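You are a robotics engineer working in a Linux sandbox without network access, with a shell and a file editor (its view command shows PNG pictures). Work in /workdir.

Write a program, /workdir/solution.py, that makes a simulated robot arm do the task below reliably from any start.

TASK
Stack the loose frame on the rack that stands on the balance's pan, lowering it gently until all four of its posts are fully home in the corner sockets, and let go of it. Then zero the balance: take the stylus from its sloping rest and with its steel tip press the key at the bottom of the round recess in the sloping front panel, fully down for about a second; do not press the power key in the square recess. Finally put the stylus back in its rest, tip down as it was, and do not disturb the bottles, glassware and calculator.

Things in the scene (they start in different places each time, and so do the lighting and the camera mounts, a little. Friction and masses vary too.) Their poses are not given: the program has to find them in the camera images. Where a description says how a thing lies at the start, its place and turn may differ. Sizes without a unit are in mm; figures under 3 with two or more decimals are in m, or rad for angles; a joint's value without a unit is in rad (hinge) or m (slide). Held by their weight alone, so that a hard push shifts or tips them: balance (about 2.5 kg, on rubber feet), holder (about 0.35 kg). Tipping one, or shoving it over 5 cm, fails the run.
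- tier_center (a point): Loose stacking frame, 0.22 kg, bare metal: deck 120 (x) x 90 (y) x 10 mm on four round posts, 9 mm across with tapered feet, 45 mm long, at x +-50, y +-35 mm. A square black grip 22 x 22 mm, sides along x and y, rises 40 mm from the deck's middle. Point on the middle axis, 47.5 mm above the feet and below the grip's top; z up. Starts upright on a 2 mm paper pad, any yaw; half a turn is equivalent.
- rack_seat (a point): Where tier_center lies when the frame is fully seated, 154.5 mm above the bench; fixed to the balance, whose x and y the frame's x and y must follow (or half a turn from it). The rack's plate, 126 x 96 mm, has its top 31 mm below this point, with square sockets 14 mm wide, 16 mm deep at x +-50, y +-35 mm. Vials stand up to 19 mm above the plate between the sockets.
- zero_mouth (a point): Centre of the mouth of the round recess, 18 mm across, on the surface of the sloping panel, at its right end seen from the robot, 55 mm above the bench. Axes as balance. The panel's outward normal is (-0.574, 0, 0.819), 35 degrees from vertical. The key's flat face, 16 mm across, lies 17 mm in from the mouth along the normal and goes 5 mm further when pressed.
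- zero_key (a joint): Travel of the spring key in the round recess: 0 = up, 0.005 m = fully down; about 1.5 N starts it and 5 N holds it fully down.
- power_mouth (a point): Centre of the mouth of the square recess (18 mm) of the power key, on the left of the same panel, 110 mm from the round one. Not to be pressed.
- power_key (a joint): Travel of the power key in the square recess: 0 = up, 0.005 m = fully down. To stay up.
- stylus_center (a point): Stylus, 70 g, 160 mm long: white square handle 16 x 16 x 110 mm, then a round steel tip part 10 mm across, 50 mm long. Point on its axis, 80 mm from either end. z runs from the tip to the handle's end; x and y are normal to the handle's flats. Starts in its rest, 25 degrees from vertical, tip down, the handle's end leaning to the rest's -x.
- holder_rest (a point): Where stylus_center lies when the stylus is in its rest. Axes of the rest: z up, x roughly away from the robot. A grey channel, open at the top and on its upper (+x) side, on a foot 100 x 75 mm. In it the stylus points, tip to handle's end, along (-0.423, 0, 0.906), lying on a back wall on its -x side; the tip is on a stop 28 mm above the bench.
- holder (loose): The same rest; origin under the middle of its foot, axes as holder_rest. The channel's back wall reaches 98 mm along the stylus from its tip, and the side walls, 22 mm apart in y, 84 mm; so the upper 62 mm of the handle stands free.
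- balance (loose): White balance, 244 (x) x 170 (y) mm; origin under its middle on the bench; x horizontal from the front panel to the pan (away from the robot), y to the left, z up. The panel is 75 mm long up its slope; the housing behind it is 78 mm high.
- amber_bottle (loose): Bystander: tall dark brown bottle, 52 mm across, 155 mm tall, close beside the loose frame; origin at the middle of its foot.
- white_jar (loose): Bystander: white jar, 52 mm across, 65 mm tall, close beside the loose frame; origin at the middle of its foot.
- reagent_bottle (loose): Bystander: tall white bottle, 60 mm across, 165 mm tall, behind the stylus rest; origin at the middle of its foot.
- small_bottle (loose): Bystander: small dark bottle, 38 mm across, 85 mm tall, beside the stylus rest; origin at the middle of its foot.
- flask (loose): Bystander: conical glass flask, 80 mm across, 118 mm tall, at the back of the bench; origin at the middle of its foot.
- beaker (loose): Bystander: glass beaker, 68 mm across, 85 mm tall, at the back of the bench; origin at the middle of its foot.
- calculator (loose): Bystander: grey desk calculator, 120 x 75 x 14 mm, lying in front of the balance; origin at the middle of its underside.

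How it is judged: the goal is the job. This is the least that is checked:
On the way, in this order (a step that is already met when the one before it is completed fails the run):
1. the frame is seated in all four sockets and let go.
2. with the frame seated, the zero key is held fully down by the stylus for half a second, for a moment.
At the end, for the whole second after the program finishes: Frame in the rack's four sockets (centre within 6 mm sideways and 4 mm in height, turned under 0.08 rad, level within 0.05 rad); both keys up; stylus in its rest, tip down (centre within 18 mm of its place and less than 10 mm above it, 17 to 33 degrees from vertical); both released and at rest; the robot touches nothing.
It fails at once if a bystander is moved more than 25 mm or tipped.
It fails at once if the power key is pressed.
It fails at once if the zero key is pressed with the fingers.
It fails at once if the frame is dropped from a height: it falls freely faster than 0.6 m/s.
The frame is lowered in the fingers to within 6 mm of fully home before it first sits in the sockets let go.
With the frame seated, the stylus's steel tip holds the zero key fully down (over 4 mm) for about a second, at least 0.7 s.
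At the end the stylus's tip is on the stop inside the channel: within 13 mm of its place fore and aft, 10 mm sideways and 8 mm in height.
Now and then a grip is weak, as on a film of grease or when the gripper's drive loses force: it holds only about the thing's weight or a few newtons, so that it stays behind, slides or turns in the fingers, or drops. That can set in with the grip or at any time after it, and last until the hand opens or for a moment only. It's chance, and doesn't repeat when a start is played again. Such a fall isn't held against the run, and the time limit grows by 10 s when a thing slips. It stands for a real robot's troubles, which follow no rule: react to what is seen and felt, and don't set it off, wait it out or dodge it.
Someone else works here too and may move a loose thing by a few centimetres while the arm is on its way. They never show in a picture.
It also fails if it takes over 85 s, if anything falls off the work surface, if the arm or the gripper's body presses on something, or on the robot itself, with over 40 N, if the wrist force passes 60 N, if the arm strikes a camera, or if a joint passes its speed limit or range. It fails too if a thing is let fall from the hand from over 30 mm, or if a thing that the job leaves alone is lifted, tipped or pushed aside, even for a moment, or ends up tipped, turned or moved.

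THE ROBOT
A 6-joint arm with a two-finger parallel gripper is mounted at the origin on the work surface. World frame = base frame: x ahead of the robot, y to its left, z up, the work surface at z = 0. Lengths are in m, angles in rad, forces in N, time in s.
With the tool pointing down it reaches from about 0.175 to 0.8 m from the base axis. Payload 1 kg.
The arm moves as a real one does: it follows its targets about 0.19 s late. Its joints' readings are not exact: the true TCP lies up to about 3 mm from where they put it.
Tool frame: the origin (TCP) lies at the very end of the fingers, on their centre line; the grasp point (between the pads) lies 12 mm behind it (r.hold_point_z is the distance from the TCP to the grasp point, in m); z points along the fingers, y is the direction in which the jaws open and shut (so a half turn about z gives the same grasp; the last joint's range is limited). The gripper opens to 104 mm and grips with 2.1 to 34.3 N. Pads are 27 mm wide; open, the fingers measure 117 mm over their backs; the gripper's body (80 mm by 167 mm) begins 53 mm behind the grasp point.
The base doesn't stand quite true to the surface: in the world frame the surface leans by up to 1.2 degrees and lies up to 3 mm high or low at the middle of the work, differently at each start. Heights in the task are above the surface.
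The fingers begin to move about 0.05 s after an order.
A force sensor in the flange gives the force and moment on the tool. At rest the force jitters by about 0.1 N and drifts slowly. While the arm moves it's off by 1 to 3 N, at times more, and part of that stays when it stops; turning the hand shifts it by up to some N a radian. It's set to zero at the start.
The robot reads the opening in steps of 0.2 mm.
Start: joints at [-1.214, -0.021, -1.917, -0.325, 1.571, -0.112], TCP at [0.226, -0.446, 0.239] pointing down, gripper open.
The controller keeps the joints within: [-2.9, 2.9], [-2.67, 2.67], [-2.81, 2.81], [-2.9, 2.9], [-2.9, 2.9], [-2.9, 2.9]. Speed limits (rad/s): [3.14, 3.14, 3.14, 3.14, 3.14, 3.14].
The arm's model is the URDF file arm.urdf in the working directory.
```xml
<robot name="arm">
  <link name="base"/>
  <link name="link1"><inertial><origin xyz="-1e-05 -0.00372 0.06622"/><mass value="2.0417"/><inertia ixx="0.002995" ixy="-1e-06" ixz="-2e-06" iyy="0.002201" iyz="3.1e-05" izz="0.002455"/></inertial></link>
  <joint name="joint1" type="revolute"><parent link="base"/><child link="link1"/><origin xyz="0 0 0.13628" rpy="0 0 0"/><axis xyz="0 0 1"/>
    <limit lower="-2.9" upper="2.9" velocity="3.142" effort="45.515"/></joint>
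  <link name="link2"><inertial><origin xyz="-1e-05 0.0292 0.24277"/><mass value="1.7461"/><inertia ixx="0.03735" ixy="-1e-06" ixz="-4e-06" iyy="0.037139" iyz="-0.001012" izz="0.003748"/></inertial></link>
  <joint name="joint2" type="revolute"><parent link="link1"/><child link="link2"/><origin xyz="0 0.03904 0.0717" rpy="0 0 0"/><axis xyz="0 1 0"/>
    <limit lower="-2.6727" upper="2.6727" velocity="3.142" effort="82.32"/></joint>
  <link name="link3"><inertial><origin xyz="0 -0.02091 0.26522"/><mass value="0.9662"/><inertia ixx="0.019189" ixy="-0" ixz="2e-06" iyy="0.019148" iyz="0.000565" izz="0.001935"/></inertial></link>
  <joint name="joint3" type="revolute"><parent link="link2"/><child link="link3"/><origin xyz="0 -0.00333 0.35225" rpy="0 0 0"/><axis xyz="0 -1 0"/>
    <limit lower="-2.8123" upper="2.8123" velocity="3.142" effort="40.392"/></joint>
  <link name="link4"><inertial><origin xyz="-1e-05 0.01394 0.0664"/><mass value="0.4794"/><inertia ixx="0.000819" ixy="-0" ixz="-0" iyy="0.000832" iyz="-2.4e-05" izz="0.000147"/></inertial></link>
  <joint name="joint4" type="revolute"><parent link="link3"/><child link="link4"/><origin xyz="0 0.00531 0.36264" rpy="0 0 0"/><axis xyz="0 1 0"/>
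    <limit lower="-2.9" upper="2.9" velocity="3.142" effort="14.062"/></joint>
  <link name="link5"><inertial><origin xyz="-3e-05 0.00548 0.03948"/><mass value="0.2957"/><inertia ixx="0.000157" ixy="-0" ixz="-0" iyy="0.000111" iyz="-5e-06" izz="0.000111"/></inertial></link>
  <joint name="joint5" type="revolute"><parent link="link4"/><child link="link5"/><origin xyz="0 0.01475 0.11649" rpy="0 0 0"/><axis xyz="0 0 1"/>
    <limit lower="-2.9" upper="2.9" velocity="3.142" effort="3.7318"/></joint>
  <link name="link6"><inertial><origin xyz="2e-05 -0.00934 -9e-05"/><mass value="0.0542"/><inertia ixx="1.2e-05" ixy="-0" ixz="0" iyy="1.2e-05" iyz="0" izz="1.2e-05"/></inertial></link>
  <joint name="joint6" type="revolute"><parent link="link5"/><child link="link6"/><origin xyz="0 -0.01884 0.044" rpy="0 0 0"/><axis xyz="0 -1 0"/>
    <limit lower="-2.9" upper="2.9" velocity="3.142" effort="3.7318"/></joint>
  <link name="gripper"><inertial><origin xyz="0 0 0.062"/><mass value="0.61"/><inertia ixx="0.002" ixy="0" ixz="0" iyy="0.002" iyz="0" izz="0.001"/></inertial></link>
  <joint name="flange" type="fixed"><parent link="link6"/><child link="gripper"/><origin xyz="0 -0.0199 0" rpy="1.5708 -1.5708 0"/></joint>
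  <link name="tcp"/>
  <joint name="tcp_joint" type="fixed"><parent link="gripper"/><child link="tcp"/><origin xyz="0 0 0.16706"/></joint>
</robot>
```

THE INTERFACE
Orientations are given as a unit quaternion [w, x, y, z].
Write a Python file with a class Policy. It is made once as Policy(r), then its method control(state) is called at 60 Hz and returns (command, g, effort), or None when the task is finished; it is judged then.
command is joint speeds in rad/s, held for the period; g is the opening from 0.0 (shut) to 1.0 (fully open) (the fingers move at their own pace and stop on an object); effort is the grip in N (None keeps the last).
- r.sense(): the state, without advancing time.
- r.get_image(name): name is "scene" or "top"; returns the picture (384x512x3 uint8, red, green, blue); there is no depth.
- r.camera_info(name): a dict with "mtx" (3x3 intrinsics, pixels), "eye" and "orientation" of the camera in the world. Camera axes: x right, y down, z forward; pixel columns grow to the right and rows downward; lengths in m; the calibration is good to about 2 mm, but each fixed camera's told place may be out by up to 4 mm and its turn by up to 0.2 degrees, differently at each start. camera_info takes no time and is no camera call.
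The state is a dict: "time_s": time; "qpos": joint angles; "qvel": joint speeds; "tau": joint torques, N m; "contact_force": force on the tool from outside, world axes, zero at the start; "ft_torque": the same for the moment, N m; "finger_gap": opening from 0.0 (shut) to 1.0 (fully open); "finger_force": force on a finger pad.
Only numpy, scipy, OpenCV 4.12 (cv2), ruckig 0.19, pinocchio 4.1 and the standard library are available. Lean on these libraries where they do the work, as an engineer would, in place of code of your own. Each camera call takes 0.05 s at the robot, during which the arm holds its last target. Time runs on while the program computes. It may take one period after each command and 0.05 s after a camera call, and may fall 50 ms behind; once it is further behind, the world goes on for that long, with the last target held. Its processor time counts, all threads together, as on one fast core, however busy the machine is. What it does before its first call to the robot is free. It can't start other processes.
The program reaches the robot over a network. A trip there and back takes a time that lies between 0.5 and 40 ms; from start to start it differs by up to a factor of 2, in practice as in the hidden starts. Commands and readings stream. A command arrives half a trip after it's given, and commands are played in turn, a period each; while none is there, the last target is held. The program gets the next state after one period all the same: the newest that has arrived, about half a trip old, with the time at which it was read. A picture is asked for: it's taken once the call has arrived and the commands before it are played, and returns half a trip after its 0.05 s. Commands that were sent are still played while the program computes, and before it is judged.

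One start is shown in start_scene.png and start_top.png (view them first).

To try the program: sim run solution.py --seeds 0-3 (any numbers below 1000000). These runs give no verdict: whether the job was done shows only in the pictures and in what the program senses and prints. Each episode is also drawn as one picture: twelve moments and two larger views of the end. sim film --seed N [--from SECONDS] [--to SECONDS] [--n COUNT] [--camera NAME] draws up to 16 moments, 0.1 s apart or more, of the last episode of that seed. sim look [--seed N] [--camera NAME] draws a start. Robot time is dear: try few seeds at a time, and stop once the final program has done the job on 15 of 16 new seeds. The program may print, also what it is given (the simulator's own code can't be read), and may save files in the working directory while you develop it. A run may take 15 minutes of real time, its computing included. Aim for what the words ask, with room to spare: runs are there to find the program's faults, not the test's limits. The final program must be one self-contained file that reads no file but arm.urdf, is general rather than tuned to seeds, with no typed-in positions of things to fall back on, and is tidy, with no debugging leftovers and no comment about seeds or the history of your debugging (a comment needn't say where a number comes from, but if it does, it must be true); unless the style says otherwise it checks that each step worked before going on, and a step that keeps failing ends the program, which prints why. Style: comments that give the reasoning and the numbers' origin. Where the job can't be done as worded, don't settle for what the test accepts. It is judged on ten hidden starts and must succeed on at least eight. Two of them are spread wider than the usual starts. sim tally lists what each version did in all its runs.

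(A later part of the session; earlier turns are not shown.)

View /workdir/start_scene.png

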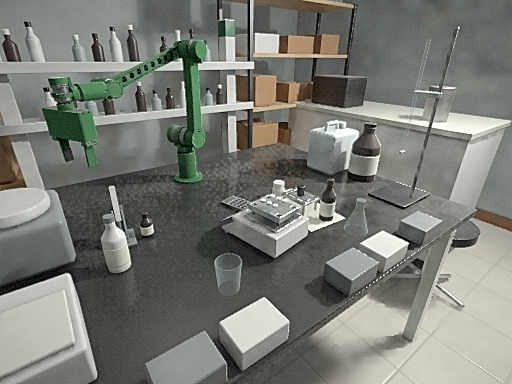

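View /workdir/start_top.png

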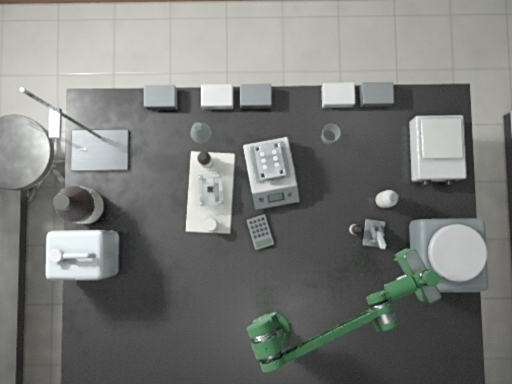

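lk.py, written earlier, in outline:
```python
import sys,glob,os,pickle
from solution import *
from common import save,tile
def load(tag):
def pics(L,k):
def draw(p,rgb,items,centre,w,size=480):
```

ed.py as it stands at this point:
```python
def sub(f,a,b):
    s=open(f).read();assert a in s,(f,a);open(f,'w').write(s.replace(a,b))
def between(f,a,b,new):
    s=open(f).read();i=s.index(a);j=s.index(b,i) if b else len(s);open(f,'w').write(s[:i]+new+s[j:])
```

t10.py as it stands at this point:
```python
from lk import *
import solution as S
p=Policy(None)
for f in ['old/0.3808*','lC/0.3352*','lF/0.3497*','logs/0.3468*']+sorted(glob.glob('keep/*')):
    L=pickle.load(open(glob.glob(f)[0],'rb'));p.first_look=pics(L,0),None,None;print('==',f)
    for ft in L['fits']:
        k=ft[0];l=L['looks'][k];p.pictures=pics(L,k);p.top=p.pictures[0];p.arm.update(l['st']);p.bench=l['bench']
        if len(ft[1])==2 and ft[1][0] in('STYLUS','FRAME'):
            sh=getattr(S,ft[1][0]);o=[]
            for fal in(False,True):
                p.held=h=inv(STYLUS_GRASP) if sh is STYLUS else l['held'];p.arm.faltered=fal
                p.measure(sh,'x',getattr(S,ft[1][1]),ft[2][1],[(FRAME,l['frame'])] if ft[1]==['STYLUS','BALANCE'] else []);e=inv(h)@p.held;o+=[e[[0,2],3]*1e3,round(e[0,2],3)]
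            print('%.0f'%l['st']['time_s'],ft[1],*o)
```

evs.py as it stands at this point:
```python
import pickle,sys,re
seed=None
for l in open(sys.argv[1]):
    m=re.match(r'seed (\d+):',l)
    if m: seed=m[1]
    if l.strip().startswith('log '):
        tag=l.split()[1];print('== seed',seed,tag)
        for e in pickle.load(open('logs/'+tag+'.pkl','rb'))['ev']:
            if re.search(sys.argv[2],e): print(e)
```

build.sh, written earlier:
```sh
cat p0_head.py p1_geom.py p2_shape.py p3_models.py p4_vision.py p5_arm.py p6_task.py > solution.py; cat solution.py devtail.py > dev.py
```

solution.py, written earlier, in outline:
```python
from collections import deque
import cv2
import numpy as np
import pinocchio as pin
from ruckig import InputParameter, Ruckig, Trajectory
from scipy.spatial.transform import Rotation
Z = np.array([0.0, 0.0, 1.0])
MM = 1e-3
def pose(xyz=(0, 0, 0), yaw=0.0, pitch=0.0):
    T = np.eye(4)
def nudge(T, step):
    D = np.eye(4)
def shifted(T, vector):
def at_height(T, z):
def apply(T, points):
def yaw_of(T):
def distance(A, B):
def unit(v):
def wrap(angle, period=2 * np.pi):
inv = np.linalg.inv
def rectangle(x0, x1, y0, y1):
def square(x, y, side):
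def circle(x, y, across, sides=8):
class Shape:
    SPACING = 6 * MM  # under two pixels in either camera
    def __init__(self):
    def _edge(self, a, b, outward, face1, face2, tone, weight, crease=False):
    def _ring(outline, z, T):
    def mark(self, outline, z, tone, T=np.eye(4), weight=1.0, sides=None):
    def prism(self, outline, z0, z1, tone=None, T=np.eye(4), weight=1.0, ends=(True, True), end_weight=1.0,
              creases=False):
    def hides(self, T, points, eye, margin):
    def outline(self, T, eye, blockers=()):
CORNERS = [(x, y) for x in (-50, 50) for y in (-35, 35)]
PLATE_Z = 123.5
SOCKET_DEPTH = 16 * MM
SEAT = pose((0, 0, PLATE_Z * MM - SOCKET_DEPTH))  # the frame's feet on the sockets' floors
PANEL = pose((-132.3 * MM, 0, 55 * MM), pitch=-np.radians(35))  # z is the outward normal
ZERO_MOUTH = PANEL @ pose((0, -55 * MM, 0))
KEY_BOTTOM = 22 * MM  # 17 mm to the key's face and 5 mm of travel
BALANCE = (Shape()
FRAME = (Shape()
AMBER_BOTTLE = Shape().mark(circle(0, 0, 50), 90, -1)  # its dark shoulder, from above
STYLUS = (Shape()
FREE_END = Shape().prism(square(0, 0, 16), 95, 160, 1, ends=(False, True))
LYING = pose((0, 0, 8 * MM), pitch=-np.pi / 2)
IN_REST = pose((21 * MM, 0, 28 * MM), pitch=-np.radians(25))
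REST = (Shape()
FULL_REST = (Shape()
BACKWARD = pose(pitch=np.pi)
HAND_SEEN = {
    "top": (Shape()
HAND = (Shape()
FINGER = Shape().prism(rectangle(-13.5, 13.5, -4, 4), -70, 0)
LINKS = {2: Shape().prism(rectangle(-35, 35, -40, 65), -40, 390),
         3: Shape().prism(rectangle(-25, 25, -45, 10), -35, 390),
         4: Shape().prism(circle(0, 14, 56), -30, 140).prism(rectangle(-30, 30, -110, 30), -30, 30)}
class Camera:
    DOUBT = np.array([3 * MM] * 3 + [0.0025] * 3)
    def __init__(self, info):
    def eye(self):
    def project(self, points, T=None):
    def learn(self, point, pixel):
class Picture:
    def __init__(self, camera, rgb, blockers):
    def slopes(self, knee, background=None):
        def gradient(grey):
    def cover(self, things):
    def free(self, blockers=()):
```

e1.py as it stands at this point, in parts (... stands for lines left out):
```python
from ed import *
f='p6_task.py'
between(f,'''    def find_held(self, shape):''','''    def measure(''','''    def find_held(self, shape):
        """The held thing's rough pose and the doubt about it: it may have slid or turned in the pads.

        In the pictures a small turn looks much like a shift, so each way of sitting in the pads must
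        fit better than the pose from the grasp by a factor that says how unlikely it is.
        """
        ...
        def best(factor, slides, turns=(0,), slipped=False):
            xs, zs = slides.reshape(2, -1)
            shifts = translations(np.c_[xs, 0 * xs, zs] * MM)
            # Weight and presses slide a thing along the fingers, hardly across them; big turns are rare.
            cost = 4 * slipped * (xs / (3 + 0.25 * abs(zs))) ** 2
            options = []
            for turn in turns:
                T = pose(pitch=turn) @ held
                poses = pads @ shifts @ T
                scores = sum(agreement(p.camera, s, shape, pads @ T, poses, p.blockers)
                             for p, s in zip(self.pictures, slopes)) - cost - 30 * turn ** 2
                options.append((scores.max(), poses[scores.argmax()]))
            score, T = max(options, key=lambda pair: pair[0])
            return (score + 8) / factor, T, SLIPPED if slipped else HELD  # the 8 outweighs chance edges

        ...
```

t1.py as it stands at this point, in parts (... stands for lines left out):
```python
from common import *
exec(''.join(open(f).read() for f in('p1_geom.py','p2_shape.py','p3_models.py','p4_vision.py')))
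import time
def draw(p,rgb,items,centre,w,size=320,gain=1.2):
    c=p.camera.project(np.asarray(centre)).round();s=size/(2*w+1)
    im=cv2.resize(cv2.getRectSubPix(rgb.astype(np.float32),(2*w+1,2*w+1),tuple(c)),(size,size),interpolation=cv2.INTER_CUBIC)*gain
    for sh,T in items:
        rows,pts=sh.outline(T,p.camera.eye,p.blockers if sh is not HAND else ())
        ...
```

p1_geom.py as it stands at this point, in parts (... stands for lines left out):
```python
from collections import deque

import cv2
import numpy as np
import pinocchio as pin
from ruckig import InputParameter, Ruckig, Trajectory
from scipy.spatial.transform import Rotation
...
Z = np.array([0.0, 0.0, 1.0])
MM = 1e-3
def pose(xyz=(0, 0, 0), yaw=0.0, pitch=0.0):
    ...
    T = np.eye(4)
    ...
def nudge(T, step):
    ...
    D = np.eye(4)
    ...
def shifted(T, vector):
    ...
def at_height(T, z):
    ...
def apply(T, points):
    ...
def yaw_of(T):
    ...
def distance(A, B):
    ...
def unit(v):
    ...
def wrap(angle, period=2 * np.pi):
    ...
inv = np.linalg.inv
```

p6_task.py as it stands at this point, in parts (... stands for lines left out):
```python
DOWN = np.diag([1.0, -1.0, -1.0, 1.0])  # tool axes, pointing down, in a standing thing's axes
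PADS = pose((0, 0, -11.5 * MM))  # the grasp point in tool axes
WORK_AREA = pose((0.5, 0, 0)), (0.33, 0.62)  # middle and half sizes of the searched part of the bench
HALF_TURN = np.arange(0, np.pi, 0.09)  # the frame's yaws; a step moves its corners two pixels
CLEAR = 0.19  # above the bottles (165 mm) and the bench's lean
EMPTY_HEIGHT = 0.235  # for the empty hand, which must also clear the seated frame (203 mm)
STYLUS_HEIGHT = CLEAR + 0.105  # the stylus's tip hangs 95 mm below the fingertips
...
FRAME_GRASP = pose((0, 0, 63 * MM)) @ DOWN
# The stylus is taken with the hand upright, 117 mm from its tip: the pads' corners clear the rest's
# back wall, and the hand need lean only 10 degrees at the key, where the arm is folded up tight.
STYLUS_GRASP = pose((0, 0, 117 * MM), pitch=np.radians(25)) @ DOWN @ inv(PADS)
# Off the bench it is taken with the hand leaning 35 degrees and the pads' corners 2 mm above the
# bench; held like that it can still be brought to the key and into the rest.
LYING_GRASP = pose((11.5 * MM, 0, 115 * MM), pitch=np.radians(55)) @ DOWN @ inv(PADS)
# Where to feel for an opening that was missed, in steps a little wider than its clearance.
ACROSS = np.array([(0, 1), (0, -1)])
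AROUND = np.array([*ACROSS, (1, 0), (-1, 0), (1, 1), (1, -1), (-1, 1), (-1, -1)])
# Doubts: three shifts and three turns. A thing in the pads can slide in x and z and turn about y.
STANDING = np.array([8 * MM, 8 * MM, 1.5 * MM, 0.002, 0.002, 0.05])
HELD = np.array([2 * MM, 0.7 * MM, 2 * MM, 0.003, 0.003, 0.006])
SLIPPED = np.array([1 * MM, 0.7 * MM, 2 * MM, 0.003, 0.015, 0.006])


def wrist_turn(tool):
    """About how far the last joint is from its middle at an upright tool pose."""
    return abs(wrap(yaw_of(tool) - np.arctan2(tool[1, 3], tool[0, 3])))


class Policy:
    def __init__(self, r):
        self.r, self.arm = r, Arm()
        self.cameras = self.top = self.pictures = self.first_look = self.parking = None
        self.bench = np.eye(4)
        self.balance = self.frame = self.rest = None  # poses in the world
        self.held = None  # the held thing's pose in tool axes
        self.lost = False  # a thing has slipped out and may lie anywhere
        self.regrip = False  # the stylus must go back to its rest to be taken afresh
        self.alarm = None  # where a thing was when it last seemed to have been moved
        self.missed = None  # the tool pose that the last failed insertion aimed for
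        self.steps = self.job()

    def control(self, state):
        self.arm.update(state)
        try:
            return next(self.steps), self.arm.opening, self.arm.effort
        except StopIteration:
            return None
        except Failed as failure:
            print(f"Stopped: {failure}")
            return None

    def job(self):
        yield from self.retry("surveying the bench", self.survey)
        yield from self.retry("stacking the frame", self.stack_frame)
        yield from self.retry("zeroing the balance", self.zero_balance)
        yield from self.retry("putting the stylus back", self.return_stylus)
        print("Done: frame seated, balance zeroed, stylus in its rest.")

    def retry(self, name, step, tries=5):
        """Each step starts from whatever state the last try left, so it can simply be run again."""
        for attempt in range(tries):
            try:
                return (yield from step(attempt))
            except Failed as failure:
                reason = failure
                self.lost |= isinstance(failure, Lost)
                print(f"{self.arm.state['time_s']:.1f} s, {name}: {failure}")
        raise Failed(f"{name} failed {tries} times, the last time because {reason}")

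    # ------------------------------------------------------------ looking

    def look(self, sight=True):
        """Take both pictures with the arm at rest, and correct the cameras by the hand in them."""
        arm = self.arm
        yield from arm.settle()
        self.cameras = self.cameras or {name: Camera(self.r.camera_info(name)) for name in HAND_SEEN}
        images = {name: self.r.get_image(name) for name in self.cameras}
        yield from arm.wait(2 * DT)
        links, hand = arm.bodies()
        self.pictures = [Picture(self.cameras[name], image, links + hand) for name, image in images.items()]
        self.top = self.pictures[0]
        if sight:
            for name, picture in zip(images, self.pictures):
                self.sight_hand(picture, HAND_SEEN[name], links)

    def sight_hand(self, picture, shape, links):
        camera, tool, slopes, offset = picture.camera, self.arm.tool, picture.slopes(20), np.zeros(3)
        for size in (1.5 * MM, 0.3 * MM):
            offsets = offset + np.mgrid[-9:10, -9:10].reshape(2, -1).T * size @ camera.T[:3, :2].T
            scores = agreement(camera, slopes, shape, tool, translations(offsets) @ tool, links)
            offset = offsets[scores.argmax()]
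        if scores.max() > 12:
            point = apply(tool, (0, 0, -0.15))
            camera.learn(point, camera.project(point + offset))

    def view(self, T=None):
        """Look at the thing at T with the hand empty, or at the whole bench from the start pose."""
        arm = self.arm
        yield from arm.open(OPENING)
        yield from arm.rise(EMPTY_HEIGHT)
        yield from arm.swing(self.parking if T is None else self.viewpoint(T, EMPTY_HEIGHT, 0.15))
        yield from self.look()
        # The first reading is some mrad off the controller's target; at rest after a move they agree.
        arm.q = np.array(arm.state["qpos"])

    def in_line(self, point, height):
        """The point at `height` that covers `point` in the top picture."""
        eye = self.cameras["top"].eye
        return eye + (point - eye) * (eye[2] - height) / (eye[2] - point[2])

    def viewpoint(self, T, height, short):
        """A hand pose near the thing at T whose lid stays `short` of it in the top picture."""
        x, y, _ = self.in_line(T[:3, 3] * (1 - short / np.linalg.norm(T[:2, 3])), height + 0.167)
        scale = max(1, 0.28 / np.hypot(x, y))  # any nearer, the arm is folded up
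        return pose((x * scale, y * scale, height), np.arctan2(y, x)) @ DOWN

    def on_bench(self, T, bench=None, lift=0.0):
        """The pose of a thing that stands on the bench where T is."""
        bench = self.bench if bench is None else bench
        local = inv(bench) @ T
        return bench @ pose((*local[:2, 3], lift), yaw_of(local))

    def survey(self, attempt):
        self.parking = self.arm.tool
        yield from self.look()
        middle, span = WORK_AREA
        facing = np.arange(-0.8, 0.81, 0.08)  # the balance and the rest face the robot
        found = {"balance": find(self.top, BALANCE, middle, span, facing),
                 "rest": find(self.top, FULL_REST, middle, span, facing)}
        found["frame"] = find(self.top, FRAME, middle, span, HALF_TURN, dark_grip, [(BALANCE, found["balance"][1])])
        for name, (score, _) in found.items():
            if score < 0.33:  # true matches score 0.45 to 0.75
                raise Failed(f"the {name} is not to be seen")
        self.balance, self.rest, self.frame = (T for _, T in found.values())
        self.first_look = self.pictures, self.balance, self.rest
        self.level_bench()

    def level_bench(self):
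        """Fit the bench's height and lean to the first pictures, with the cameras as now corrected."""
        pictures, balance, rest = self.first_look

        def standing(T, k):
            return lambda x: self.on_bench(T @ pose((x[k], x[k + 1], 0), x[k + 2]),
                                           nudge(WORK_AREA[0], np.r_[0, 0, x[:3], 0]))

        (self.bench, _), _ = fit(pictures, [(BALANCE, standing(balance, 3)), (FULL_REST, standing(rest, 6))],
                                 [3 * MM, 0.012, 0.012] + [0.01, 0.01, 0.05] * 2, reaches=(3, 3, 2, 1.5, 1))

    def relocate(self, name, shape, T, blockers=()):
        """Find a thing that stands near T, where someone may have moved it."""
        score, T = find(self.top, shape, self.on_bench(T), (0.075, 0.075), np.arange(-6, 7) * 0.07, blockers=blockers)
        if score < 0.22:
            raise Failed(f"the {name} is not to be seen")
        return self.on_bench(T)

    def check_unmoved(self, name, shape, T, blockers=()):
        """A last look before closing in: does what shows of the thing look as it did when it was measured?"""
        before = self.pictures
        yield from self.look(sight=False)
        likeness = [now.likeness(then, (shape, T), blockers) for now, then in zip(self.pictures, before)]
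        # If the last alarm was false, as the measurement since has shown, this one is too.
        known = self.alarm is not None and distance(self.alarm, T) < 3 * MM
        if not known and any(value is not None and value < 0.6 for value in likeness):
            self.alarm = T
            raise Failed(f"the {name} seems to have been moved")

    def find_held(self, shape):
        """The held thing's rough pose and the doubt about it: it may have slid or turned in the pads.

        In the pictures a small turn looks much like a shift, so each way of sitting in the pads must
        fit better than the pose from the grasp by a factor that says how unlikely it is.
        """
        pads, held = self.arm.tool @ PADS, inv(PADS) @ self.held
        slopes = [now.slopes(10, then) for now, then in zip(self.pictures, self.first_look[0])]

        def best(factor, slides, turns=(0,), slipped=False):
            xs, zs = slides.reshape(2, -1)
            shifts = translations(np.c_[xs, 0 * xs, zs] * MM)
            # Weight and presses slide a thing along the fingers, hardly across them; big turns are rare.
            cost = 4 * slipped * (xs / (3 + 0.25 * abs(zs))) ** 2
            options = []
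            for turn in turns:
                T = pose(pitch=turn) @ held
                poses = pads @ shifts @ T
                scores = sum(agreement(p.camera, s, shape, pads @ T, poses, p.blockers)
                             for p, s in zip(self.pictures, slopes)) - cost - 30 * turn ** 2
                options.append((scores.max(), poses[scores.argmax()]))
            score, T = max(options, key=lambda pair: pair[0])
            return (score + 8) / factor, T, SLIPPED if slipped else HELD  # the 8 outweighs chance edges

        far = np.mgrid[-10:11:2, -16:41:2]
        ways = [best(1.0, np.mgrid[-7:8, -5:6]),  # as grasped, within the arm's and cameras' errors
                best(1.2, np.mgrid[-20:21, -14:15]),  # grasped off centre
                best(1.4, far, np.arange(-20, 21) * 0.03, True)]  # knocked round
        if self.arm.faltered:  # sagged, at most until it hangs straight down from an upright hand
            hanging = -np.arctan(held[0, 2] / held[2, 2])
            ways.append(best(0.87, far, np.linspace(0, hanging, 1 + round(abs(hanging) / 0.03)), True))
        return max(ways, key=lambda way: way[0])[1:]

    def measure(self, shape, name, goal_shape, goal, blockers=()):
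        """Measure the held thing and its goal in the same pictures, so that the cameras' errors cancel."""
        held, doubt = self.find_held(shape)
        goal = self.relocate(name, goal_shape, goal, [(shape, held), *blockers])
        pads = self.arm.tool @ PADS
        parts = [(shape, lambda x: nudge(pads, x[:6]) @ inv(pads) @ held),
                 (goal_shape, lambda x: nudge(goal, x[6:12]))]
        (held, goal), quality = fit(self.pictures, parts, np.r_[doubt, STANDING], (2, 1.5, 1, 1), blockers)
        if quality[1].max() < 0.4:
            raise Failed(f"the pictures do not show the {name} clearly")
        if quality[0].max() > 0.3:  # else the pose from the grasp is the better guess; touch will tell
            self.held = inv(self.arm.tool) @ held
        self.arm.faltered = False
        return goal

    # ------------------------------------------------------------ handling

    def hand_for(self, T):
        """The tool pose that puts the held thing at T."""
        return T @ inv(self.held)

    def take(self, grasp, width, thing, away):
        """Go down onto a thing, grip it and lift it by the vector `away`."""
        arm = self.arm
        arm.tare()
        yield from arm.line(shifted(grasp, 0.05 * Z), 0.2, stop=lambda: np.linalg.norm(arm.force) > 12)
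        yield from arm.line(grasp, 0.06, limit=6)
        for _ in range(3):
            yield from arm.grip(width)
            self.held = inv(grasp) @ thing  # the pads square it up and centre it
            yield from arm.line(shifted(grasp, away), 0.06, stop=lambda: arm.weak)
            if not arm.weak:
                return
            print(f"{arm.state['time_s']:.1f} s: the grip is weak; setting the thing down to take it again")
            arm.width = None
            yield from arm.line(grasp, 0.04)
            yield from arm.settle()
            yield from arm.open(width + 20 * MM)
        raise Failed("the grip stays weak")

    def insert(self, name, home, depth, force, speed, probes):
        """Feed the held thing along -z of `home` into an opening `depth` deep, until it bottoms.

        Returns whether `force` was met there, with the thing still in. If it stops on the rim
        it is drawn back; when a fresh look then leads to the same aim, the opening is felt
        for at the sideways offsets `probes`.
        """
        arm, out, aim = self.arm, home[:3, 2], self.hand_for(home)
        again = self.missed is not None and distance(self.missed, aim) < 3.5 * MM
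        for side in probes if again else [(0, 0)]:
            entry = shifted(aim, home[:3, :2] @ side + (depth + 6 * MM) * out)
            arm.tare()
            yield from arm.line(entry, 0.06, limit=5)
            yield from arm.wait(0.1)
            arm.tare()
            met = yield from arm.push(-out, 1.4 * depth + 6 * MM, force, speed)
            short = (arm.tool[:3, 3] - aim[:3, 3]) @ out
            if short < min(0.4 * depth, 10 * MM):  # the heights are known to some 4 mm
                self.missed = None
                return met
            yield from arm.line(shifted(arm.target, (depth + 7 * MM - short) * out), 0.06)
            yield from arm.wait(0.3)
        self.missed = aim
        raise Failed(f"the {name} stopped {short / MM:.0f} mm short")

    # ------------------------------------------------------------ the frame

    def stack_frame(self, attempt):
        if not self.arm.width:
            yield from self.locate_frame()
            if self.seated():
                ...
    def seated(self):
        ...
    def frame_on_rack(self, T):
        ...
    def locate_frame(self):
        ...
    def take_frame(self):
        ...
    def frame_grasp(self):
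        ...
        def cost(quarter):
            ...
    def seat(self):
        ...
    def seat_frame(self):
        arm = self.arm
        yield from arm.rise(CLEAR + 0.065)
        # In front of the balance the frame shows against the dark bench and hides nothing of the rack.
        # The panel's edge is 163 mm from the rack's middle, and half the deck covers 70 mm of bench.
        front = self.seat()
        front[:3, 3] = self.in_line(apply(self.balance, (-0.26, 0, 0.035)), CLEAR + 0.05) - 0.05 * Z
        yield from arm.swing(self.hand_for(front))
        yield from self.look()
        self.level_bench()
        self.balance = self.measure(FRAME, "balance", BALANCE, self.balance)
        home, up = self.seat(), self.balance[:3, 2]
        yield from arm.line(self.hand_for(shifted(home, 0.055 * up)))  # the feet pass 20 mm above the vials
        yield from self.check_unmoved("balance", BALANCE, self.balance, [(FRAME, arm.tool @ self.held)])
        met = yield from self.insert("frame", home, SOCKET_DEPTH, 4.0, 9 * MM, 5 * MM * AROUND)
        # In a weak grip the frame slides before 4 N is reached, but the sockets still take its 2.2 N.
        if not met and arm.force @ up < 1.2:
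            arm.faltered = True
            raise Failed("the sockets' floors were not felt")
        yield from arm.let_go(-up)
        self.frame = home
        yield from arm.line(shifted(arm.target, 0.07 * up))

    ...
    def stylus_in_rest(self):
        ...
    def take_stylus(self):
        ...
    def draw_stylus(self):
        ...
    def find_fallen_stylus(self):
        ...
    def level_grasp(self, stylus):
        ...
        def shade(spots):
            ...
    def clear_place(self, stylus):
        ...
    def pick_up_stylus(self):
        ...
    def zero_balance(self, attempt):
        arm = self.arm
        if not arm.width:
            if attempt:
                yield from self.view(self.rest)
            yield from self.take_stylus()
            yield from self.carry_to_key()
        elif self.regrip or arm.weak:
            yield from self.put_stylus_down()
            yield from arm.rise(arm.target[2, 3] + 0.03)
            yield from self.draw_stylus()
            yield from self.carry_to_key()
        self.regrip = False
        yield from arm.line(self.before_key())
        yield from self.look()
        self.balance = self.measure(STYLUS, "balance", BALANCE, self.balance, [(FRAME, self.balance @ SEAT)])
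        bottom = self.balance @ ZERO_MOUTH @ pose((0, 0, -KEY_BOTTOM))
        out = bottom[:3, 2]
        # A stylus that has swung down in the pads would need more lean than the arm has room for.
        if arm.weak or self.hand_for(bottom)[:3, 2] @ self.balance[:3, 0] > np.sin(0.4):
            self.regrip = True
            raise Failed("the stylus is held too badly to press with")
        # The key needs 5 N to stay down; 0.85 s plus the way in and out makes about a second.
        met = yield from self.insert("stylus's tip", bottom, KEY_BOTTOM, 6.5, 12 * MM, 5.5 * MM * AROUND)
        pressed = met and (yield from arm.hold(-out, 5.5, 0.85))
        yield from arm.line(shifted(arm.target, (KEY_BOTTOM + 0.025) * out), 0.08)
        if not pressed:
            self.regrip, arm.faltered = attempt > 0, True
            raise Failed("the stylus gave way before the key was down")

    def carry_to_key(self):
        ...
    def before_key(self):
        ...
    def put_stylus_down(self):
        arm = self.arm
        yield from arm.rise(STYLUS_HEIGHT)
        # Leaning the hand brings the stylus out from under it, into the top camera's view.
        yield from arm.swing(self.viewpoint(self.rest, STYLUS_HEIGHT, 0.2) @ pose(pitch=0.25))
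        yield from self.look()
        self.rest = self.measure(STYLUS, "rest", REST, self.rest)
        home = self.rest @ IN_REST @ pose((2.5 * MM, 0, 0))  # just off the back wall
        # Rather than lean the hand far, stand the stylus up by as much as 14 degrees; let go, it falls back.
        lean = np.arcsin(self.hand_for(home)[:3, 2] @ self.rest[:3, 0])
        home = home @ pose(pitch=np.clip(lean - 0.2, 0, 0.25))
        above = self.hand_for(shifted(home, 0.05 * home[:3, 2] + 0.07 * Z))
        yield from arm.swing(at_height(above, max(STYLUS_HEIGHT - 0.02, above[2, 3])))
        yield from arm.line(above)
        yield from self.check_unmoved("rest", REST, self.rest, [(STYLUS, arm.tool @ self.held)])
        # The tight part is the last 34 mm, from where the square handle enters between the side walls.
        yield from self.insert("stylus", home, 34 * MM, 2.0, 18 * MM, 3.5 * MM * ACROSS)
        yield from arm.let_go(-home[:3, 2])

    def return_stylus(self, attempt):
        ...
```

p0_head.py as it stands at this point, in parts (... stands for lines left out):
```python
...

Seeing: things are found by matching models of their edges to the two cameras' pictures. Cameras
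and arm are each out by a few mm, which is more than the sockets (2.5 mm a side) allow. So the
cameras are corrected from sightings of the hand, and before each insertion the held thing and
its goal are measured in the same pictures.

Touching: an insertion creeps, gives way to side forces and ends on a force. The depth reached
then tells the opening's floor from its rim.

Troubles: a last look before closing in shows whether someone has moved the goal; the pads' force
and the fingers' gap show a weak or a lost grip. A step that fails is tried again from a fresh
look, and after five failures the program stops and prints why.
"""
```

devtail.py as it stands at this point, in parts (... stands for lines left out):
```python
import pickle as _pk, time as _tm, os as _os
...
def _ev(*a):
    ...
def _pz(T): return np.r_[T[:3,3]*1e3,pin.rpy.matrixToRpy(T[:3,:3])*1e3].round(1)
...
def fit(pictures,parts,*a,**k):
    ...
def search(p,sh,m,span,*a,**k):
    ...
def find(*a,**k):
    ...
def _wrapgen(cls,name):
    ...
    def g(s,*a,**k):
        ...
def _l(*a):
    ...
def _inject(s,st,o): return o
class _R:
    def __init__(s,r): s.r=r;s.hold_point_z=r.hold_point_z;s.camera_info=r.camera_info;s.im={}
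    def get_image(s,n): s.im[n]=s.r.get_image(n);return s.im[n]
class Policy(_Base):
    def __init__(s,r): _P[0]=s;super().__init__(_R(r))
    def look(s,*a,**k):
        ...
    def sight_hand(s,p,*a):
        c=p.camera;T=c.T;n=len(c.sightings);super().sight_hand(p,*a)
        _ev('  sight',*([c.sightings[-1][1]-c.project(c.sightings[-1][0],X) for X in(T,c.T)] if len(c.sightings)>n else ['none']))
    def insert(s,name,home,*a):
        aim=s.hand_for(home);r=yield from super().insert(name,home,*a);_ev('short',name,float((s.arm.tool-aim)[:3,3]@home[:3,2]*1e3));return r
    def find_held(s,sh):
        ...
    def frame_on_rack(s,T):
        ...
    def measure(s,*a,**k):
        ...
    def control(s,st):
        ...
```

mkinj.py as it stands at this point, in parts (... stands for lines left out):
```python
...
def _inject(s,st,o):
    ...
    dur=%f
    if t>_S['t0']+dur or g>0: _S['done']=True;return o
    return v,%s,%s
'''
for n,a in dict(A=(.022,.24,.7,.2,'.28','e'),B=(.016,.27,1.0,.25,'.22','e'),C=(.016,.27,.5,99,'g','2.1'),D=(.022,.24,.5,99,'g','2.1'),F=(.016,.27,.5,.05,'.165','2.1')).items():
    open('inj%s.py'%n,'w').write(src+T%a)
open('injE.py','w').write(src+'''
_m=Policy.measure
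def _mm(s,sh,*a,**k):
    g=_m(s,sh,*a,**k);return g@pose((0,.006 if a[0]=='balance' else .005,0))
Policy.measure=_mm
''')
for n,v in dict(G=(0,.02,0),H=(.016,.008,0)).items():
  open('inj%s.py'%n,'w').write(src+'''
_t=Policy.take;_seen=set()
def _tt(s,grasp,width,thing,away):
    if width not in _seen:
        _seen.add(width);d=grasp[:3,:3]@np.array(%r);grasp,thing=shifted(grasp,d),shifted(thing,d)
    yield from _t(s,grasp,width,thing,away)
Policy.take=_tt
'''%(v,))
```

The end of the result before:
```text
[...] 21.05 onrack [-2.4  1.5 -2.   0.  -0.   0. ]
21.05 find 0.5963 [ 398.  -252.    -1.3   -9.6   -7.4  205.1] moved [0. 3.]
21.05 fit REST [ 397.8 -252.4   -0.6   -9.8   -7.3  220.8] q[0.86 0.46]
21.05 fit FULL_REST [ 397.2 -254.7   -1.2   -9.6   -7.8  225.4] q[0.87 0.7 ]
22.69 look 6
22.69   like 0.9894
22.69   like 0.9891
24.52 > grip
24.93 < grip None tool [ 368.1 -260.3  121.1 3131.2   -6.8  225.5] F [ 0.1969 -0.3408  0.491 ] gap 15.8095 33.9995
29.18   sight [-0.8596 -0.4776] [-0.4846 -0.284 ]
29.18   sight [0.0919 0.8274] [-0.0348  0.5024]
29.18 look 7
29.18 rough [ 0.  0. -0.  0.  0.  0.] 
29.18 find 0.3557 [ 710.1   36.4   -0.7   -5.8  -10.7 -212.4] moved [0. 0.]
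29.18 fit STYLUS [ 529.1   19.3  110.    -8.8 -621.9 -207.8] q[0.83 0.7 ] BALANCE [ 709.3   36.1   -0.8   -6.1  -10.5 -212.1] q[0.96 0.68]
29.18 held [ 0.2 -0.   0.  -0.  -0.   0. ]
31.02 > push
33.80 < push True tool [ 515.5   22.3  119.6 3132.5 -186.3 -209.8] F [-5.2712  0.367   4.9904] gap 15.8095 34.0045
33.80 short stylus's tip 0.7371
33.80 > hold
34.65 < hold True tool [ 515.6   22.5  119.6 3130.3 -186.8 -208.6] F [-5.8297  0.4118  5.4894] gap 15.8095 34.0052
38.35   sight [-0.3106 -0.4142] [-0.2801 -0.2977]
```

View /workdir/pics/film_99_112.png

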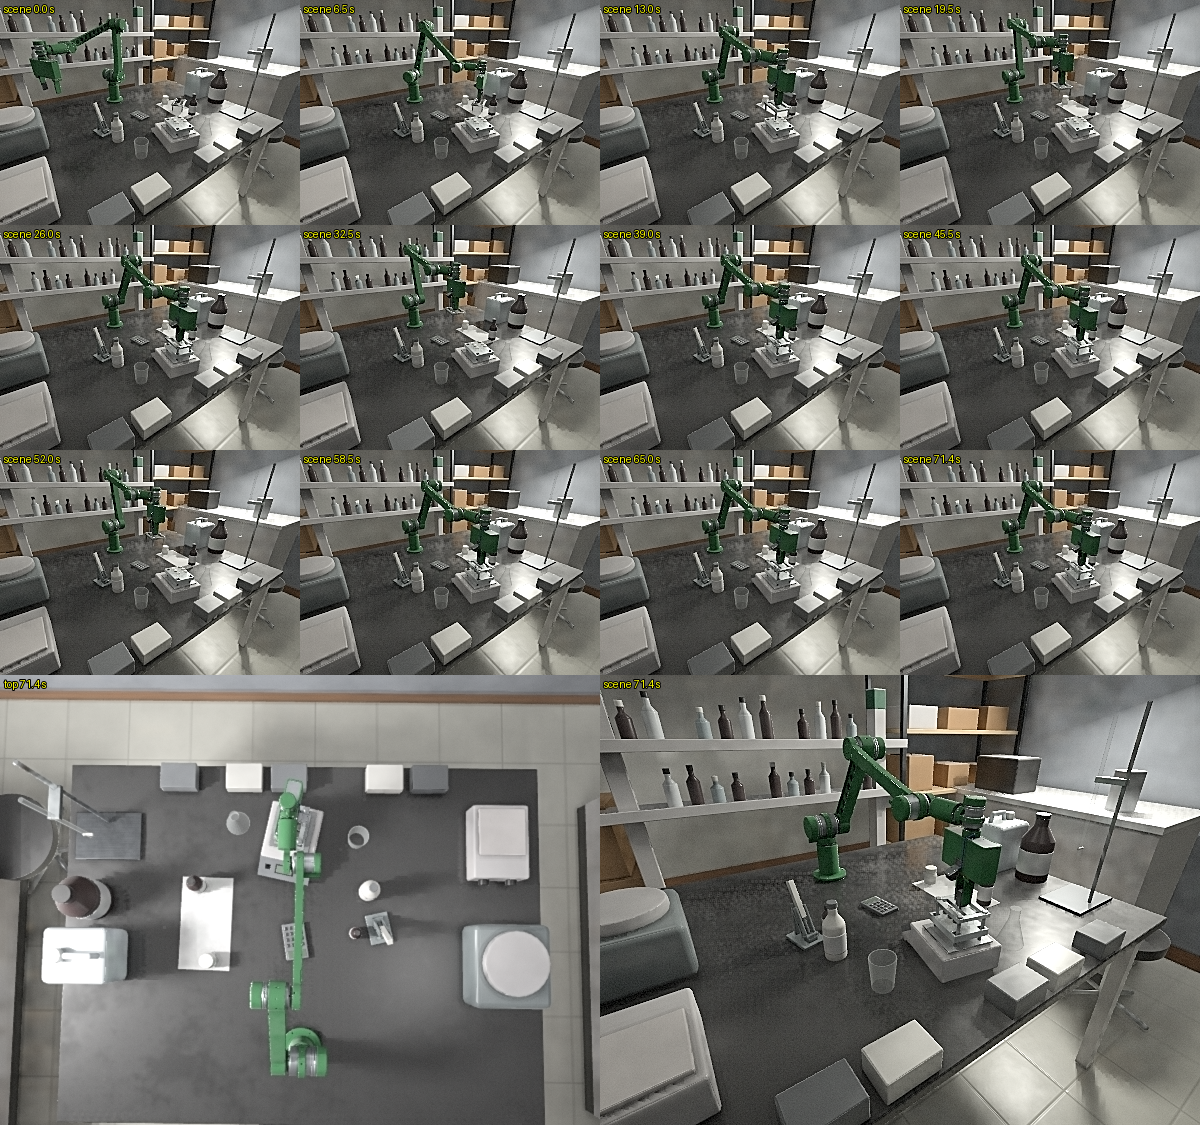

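```bash
cd /workdir && python3 - <<'E'
import cv2,numpy as np,pickle
im=cv2.imread('pics/film_99_112.png')
def c(x,y,w,s=500): return cv2.resize(im[y-w:y+w,x-w:x+w],(s,s),interpolation=cv2.INTER_CUBIC)
L=pickle.load(open('logs/0.31810.0174.pkl','rb'))
r=cv2.resize(L['looks'][4]['im']['scene'][...,::-1],(600,450),interpolation=cv2.INTER_CUBIC)
r3=cv2.resize(L['looks'][3]['im']['scene'][...,::-1],(300,225),interpolation=cv2.INTER_AREA)
d=lambda i,x,y,w:cv2.resize(i[y-w:y+w,x-w:x+w],(500,500),interpolation=cv2.INTER_CUBIC)
cv2.imwrite('a.png',np.vstack([np.hstack([c(963,915,50),d(r,363,230,50),c(777,110,25)]),np.hstack([c(456,303,25),d(r3,156,78,25),c(157,527,25)])]))
E
ls pics | tail -3
```

View /workdir/a.png

```text
film_99_115.png
look_1.png
part_0_3.png
```

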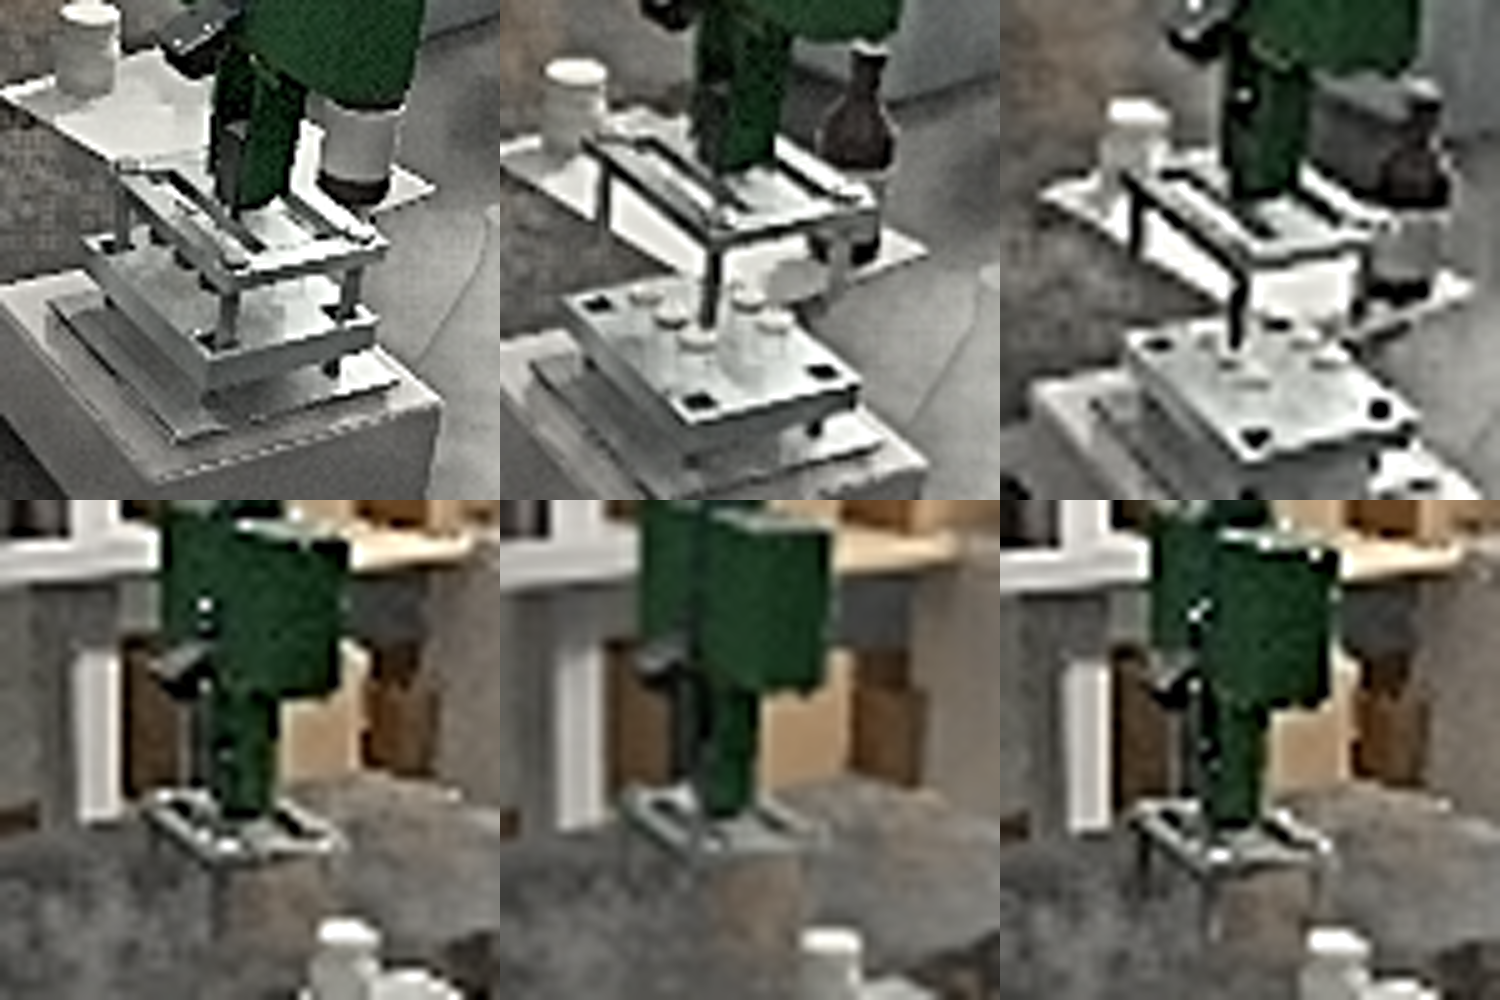

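```bash
cd /workdir && cat > t16.py <<'E'
from lk import *
import solution as S
for f in glob.glob('logs/*')+sorted(glob.glob('keep/*')):
    L=pickle.load(open(f,'rb'));P0=pics(L,0)
    ft=[f for f in L['fits'] if f[1]==['FRAME','BALANCE']][0]
    k=ft[0];l=L['looks'][k];P=pics(L,k);sl=[a.slopes(10,b) for a,b in zip(P,P0)]
    pads=A.tool@PADS;held=inv(PADS)@l['held']
    g=np.array([(x,0,z) for z in np.arange(-14,15) for x in np.arange(-7,8)]);poses=pads@translations(g*MM)@held
    s=sum(agreement(q.camera,w,FRAME,pads@held,poses,q.blockers) for q,w in zip(P,sl))
    print(s.reshape(29,-1).max(1).round().astype(int),[e.split()[-1][:4] for e in L['ev'] if 'short frame' in e],[e for e in L['ev'] if ' held' in e][0][10:30])
E
python3 t16.py; python3 - <<'E'
import pickle,glob
for f in sorted(glob.glob('/workdir/keep/*')):
    L=pickle.load(open(f,'rb'));print([round(float(e.split()[-1]),1) for e in L['ev'] if ' short ' in e],end=' ')
E
```

```text
[33 35 42 46 51 51 52 56 59 61 60 57 53 48 49 56 61 65 64 61 57 53 50 45 39 38 38 37 36] ['0.51']  [-0.   0.5 -1.8  0.
[ 41  44  49  51  54  65  79  87  86  81  75  76  89 103 111 113 109 102  87  69  62  65  69  66  65  64  58  51  50] []  [-1.7 -0.1 -1.1 -0.
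[49 50 50 49 43 43 49 57 65 69 72 73 72 70 73 83 91 95 92 85 78 72 69 69 70 68 62 56 52] []  [-2.1  0.  -2.6  0.
[20 24 29 35 40 42 39 34 31 30 35 39 47 58 68 75 78 75 67 52 38 32 28 28 31 32 32 32 33] []  [ 0.6  0.  -2.   0.
[58 58 60 62 62 60 64 69 80 92 97 96 90 85 79 70 64 62 61 58 56 57 57 57 59 64 66 66 62] []  [ 1.3  0.3  3.4  0.
[ 60  57  53  53  57  64  70  72  72  75  78  84  95 110 120 124 121 111  96  82  74  68  66  71  74  75  74  73  71] []  [ 0.5 -0.1 -1.3 -0.
[48 44 41 41 46 52 55 57 64 72 79 89 96 97 96 91 81 70 63 62 61 58 52 45 44 47 50 54 50] ['1.22']  [-0.4  0.2  0.7  0.
[38 44 42 44 47 45 45 47 54 64 75 79 79 73 67 57 44 36 32 31 36 42 44 42 40 35 30 25 20] []  [ 5.8 -0.1  2.6 -0.
[50 49 49 49 49 53 60 65 68 69 70 76 85 91 92 88 80 69 60 57 60 60 60 60 58 59 62 61 58] []  [ 0.9 -0.1  0.1  0.
[ 57  56  56  56  63  74  85  94 100 103 105 100  92  82  71  62  57  57  54  50  47  49  55  63  63  58  51  48  44] []  [-1.4 -0.1  3.6  0.
[25 28 29 27 22 23 38 47 50 51 46 49 56 66 75 79 74 63 63 59 51 44 38 39 39 40 37 34 35] ['0.07']  [-4.1 -0.1 -1.3 -0.
[31 34 40 43 44 44 47 49 48 48 53 64 75 82 84 82 74 59 44 39 45 52 57 54 50 46 50 53 52] []  [ 2.5  0.1 -0.2  0.
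[ 48  53  56  63  70  73  72  65  58  63  83  95 101 100  93  82  71  54  44  48  56  58  54  51  50  48  46  46  52] []  [ 2.7 -0.1  1.5 -0.
[ 55  64  70  71  72  76  82  88  97 102 104 101  95  87  77  66  64  63  60  55  55  55  55  53  48  46  47  52  55] []  [-2.   0.2  3.4  0.
[ 59  64  71  74  71  64  62  68  78  91 103 106 100  90  79  69  61  56  53  51  49  46  45  43  42  45  48  52  52] []  [ 0.2  0.1  2.9 -0.
[ 61  62  64  64  66  71  72  71  69  70  78  89  98 103 101  94  81  67  59  58  61  64  64  61  57  50  44  44  48] []  [-0.8 -0.1  0.8 -0.
[ 54  53  60  66  69  68  68  72  79  92 101 103 100  92  80  69  62  60  61  60  58  54  49  48  48  52  59  62  65] []  [-1.9  0.   3.4 -0.
[45 44 49 52 54 53 54 54 54 53 56 66 76 86 95 97 93 84 72 60 50 52 54 51 48 49 51 52 52] []  [-0.1 -0.1 -1.2 -0.
[50 52 52 52 55 56 55 51 52 57 71 83 87 86 80 70 59 55 53 55 56 54 48 45 42 42 43 43 42] []  [-2.5 -0.1  1.8  0.
[ 70  72  77  87 100 107 106 100  95  95 105 116 121 123 121 116 107  97  88  85  82  79  76  78  78  78  77  72  67] []  [ 0.4 -0.3  1.4 -0.
[47 45 45 50 57 62 67 68 68 65 70 82 92 95 93 88 83 78 69 62 57 57 60 62 62 61 60 59 57] []  [ 0.1 -2.4  1.5  0.
[] [] [] [] [] [1.2, 0.4, 3.9] [] [] [] [0.1, -1.4, -0.6] [] [] [] [] [] [] [] [] [] []
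```

```bash
cd /workdir && cat > e1.py <<'E'
from ed import *
f='p6_task.py'
sub('p1_geom.py','from collections import deque','from collections import deque, namedtuple')
between(f,'# Where to feel for an opening','# Doubts: three','''# An opening: what goes in, how deep, the force and speed to feed it with, its sideways play (0 if it
# has an open side), and where to feel for it after a miss, in steps a little wider than it catches.
Opening = namedtuple("Opening", "name depth force speed play probes")
ACROSS = np.array([(0, 1), (0, -1)])
AROUND = np.array([*ACROSS, (1, 0), (-1, 0), (1, 1), (1, -1), (-1, 1), (-1, -1)])
SOCKETS = Opening("frame", SOCKET_DEPTH, 4.0, 9 * MM, 5 * MM, 5 * MM * AROUND)
RECESS = Opening("stylus's tip", KEY_BOTTOM, 6.5, 12 * MM, 8 * MM, 5.5 * MM * AROUND)  # the key takes 5 N
# The rest's tight part is the last 34 mm, from where the square handle enters between the side walls.
CHANNEL = Opening("stylus", 34 * MM, 2.0, 18 * MM, 0, 3.5 * MM * ACROSS)
''')
sub(f,"in steps a little wider than it catches","in steps a little wider than its clearance")
between(f,'    def insert(self','    # ------------------------------------------------------------ the frame','''    def insert(self, opening, home):
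        """Feed the held thing along -z of `home` into an opening, until it bottoms.

        Returns whether the opening's force was met there, with the thing still in. If it stops on
        the rim it is drawn back; when a fresh look then leads to the same aim, the opening is felt for.
        """
        arm, out, aim, depth = self.arm, home[:3, 2], self.hand_for(home), opening.depth
        again = self.missed is not None and distance(self.missed, aim) < 3.5 * MM
        for side in opening.probes if again else [(0, 0)]:
            entry = shifted(aim, home[:3, :2] @ side + (depth + 6 * MM) * out)
            arm.tare()
            yield from arm.line(entry, 0.06, limit=5)
            yield from arm.wait(0.1)
            arm.tare()
            met = yield from arm.push(-out, 1.4 * depth + 6 * MM, opening.force, opening.speed)
            short = (arm.tool[:3, 3] - aim[:3, 3]) @ out
            # The heights are mostly known to 4 mm. Between floor and rim, touch must decide.
            if short < 0.3 * depth or (short < 0.8 * depth and (yield from self.walled_in(opening, out))):
                self.missed = None
                return met
            yield from arm.line(shifted(arm.tool, (depth + 7 * MM - short) * out), 0.06)
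            yield from arm.wait(0.3)
        self.missed = aim
        raise Failed(f"the {opening.name} stopped {short / MM:.0f} mm short")

    def walled_in(self, opening, out):
        """Eased off what it met, a thing that is in the opening soon meets its wall. If so, press it home again."""
        if not opening.play:
            return False
        arm = self.arm
        eased = shifted(arm.tool, 2.5 * MM * out)
        yield from arm.line(eased, 0.03)
        yield from arm.settle()
        wall = yield from arm.push(eased[:3, 1], opening.play + 5 * MM, 3.0, opening.speed)  # 5 mm for lag and give
        yield from arm.line(eased, 0.03)
        yield from arm.settle()
        return wall and (yield from arm.push(-out, 8 * MM, opening.force, opening.speed))

''')
sub(f,'self.insert("frame", home, SOCKET_DEPTH, 4.0, 9 * MM, 5 * MM * AROUND)','self.insert(SOCKETS, home)')
sub(f,'''        # The key needs 5 N to stay down; 0.85 s plus the way in and out makes about a second.
        met = yield from self.insert("stylus's tip", bottom, KEY_BOTTOM, 6.5, 12 * MM, 5.5 * MM * AROUND)
''','''        met = yield from self.insert(RECESS, bottom)
        # The key needs 5 N to stay down; 0.85 s plus the way in and out makes about a second.
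''')
sub(f,'''        # The tight part is the last 34 mm, from where the square handle enters between the side walls.
        yield from self.insert("stylus", home, 34 * MM, 2.0, 18 * MM, 3.5 * MM * ACROSS)
''','''        yield from self.insert(CHANNEL, home)
''')
sub(f,'''            cost = 4 * slipped * (xs / (3 + 0.25 * abs(zs))) ** 2
''','''            # Only a press slides it up, and the frame's deck, 10 mm thick, can fit there by mistake.
            cost = 4 * slipped * (xs / (3 + 0.25 * abs(zs))) ** 2 + 1.5 * np.clip(-zs, 0, 5)
''')
sub('p0_head.py','''then tells the opening's floor from its rim.''','''then tells the opening's floor from its rim; in doubt, the opening's wall is felt for.''')
sub('devtail.py','''    def insert(s,name,home,*a):
        aim=s.hand_for(home);r=yield from super().insert(name,home,*a);_ev('short',name,''','''    def insert(s,name,home,*a):
        aim=s.hand_for(home);r=yield from super().insert(name,home,*a);_ev('short',name.name,''')
E
python3 e1.py && sh build.sh && cat >> mkinj.py <<'E'
open('injI.py','w').write(src+'''
_m=Policy.measure
def _mm(s,sh,*a,**k):
    g=_m(s,sh,*a,**k)
    if a[0]=='balance': s.held=s.held@pose((0,0,.008))
    return g
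Policy.measure=_mm
''')
open('injJ.py','w').write(src+'''
_m=Policy.measure;_seen=set()
def _mm(s,sh,*a,**k):
    g=_m(s,sh,*a,**k)
    if a[0]=='balance' and id(sh) not in _seen:
        _seen.add(id(sh));return g@pose((0,.009,.008))
    return g
Policy.measure=_mm
''')
E
python3 mkinj.py; python3 t10.py > t10b.txt; grep -v == t10b.txt | cut -c1-60 | grep FRAME | head -40; for v in I J; do sim run inj$v.py --seeds 112 > o$v.txt 2>&1; cat o$v.txt;python3 evs.py o$v.txt 'short|< push|< hold|onrack' | cut -c1-150; done
```

```text
12 ['FRAME', 'BALANCE'] [-1.35 -0.68] 0.0 [-0.66 -0.48] 0.00
18 ['FRAME', 'BALANCE'] [ 0.84 -0.15] 0.0 [-0.19 -0.11] 0.00
11 ['FRAME', 'BALANCE'] [-0.24  0.84] -0.0 [-0.03  0.48] -0.
11 ['FRAME', 'BALANCE'] [-4.07 -1.16] 0.0 [-4.2 -1.6] 0.006
seed 112: ran (53.87 s, 1.86 s of it while the program computed)
  peaks (forces smoothed over 0.04 s; joint_speed as a share of its limit): {'wrist_N': 10.77, 'joint_speed': 0.51}
  printed:
    Done: frame seated, balance zeroed, stylus in its rest.
    log 0.31810.0174
seed 112 drawn, picture: /workdir/pics/film_101_112.png
1 run
== seed 112 0.31810.0174
16.79 < push True tool [ 708.8   40.2  171.3 3126.1    6.8 1363.4] F [-0.9065 -0.0428  4.0455] gap 21.9048 34.0005
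18.14 < push True tool [ 711.3   41.6  173.2 3129.8    8.3 1365.6] F [-3.7424 -0.5191  0.2217] gap 21.9048 34.0143
19.66 < push True tool [ 709.6   41.8  171.4 3120.7    6.4 1365.8] F [-0.9023 -1.0137  4.2315] gap 21.9048 34.0226
19.66 short frame 8.6466
23.07 onrack [-0.4  2.  -2.   0.   0.   0. ]
35.24 < push True tool [ 515.3   22.6  119.7 3132.6 -186.2 -209.7] F [-4.5794  0.0468  5.1376] gap 15.8095 33.9994
36.71 < push True tool [ 512.1   17.7  122.5 3135.1 -185.8 -207.4] F [0.1467 3.0792 1.2213] gap 15.8095 34.0219
37.99 < push True tool [ 515.4   21.7  119.9 3129.9 -187.3 -210.3] F [-4.5352 -0.8863  5.4032] gap 15.8095 34.0061
37.99 short stylus's tip 9.2423
38.84 < hold True tool [ 515.5   21.7  119.9 3128.9 -187.7 -209.7] F [-6.3984 -0.4489  6.9542] gap 15.8095 34.0055
49.58 < push True tool [ 367.8 -260.9  121.2 3127.5   -4.3  226.2] F [-1.3639  1.0833  2.9002] gap 15.8095 34.0011
49.58 short stylus 3.4489
seed 112: ran (71.17 s, 2.47 s of it while the program computed)
  peaks (forces smoothed over 0.04 s; joint_speed as a share of its limit): {'wrist_N': 12.89, 'joint_speed': 0.52}
  printed:
    20.3 s, stacking the frame: the frame stopped 9 mm short
    47.9 s, zeroing the balance: the stylus's tip stopped 13 mm short
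    Done: frame seated, balance zeroed, stylus in its rest.
    log 0.31810.0174
seed 112 drawn, picture: /workdir/pics/film_102_112.png
1 run
== seed 112 0.31810.0174
16.82 < push True tool [ 710.5   48.5  186.9 3126.     7.1 1364.6] F [-0.9817 -0.0626  4.1436] gap 21.9048 33.9992
18.81 < push False tool [ 718.5   48.5  189.7 3125.8    7.2 1367.4] F [-0.0872  0.1237 -0.5768] gap 21.9048 33.999
29.69 < push True tool [ 709.1   40.   171.  3125.2    6.4 1359.7] F [-1.0136  0.5782  4.042 ] gap 21.9048 34.001
29.69 short frame -0.0242
33.09 onrack [-0.4  2.  -2.   0.  -0.   0. ]
44.43 < push True tool [ 509.8   32.4  141.7 3134.1 -186.8 -210.9] F [-4.6361  0.4898  4.8787] gap 15.8095 34.0005
46.40 < push False tool [ 505.9   21.6  143.8 3132.7 -186.8 -210.8] F [-0.0593  0.3778  0.015 ] gap 15.8095 33.9978
54.58 < push True tool [ 518.3   21.3  122.3 3133.1 -187.  -211.1] F [-4.9319  0.1468  5.5619] gap 15.8095 34.0037
54.58 short stylus's tip -5.3931
55.43 < hold True tool [ 518.3   21.4  122.3 3130.8 -187.5 -209.9] F [-5.7547  0.2614  6.1671] gap 15.8095 34.0043
66.91 < push True tool [ 376.9 -258.5  126.  3127.    -4.5  226.7] F [-1.1612  0.5963  2.9138] gap 15.8095 34.002
66.91 short stylus -9.1688
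Traceback (most recent call last):
  File "/workdir/t10.py", line 5, in <module>
    L=pickle.load(open(glob.glob(f)[0],'rb'));p.first_look=pics(L,0),None,None;print('==',f)
                       ~~~~~~~~~~~~^^^
IndexError: list index out of range
```

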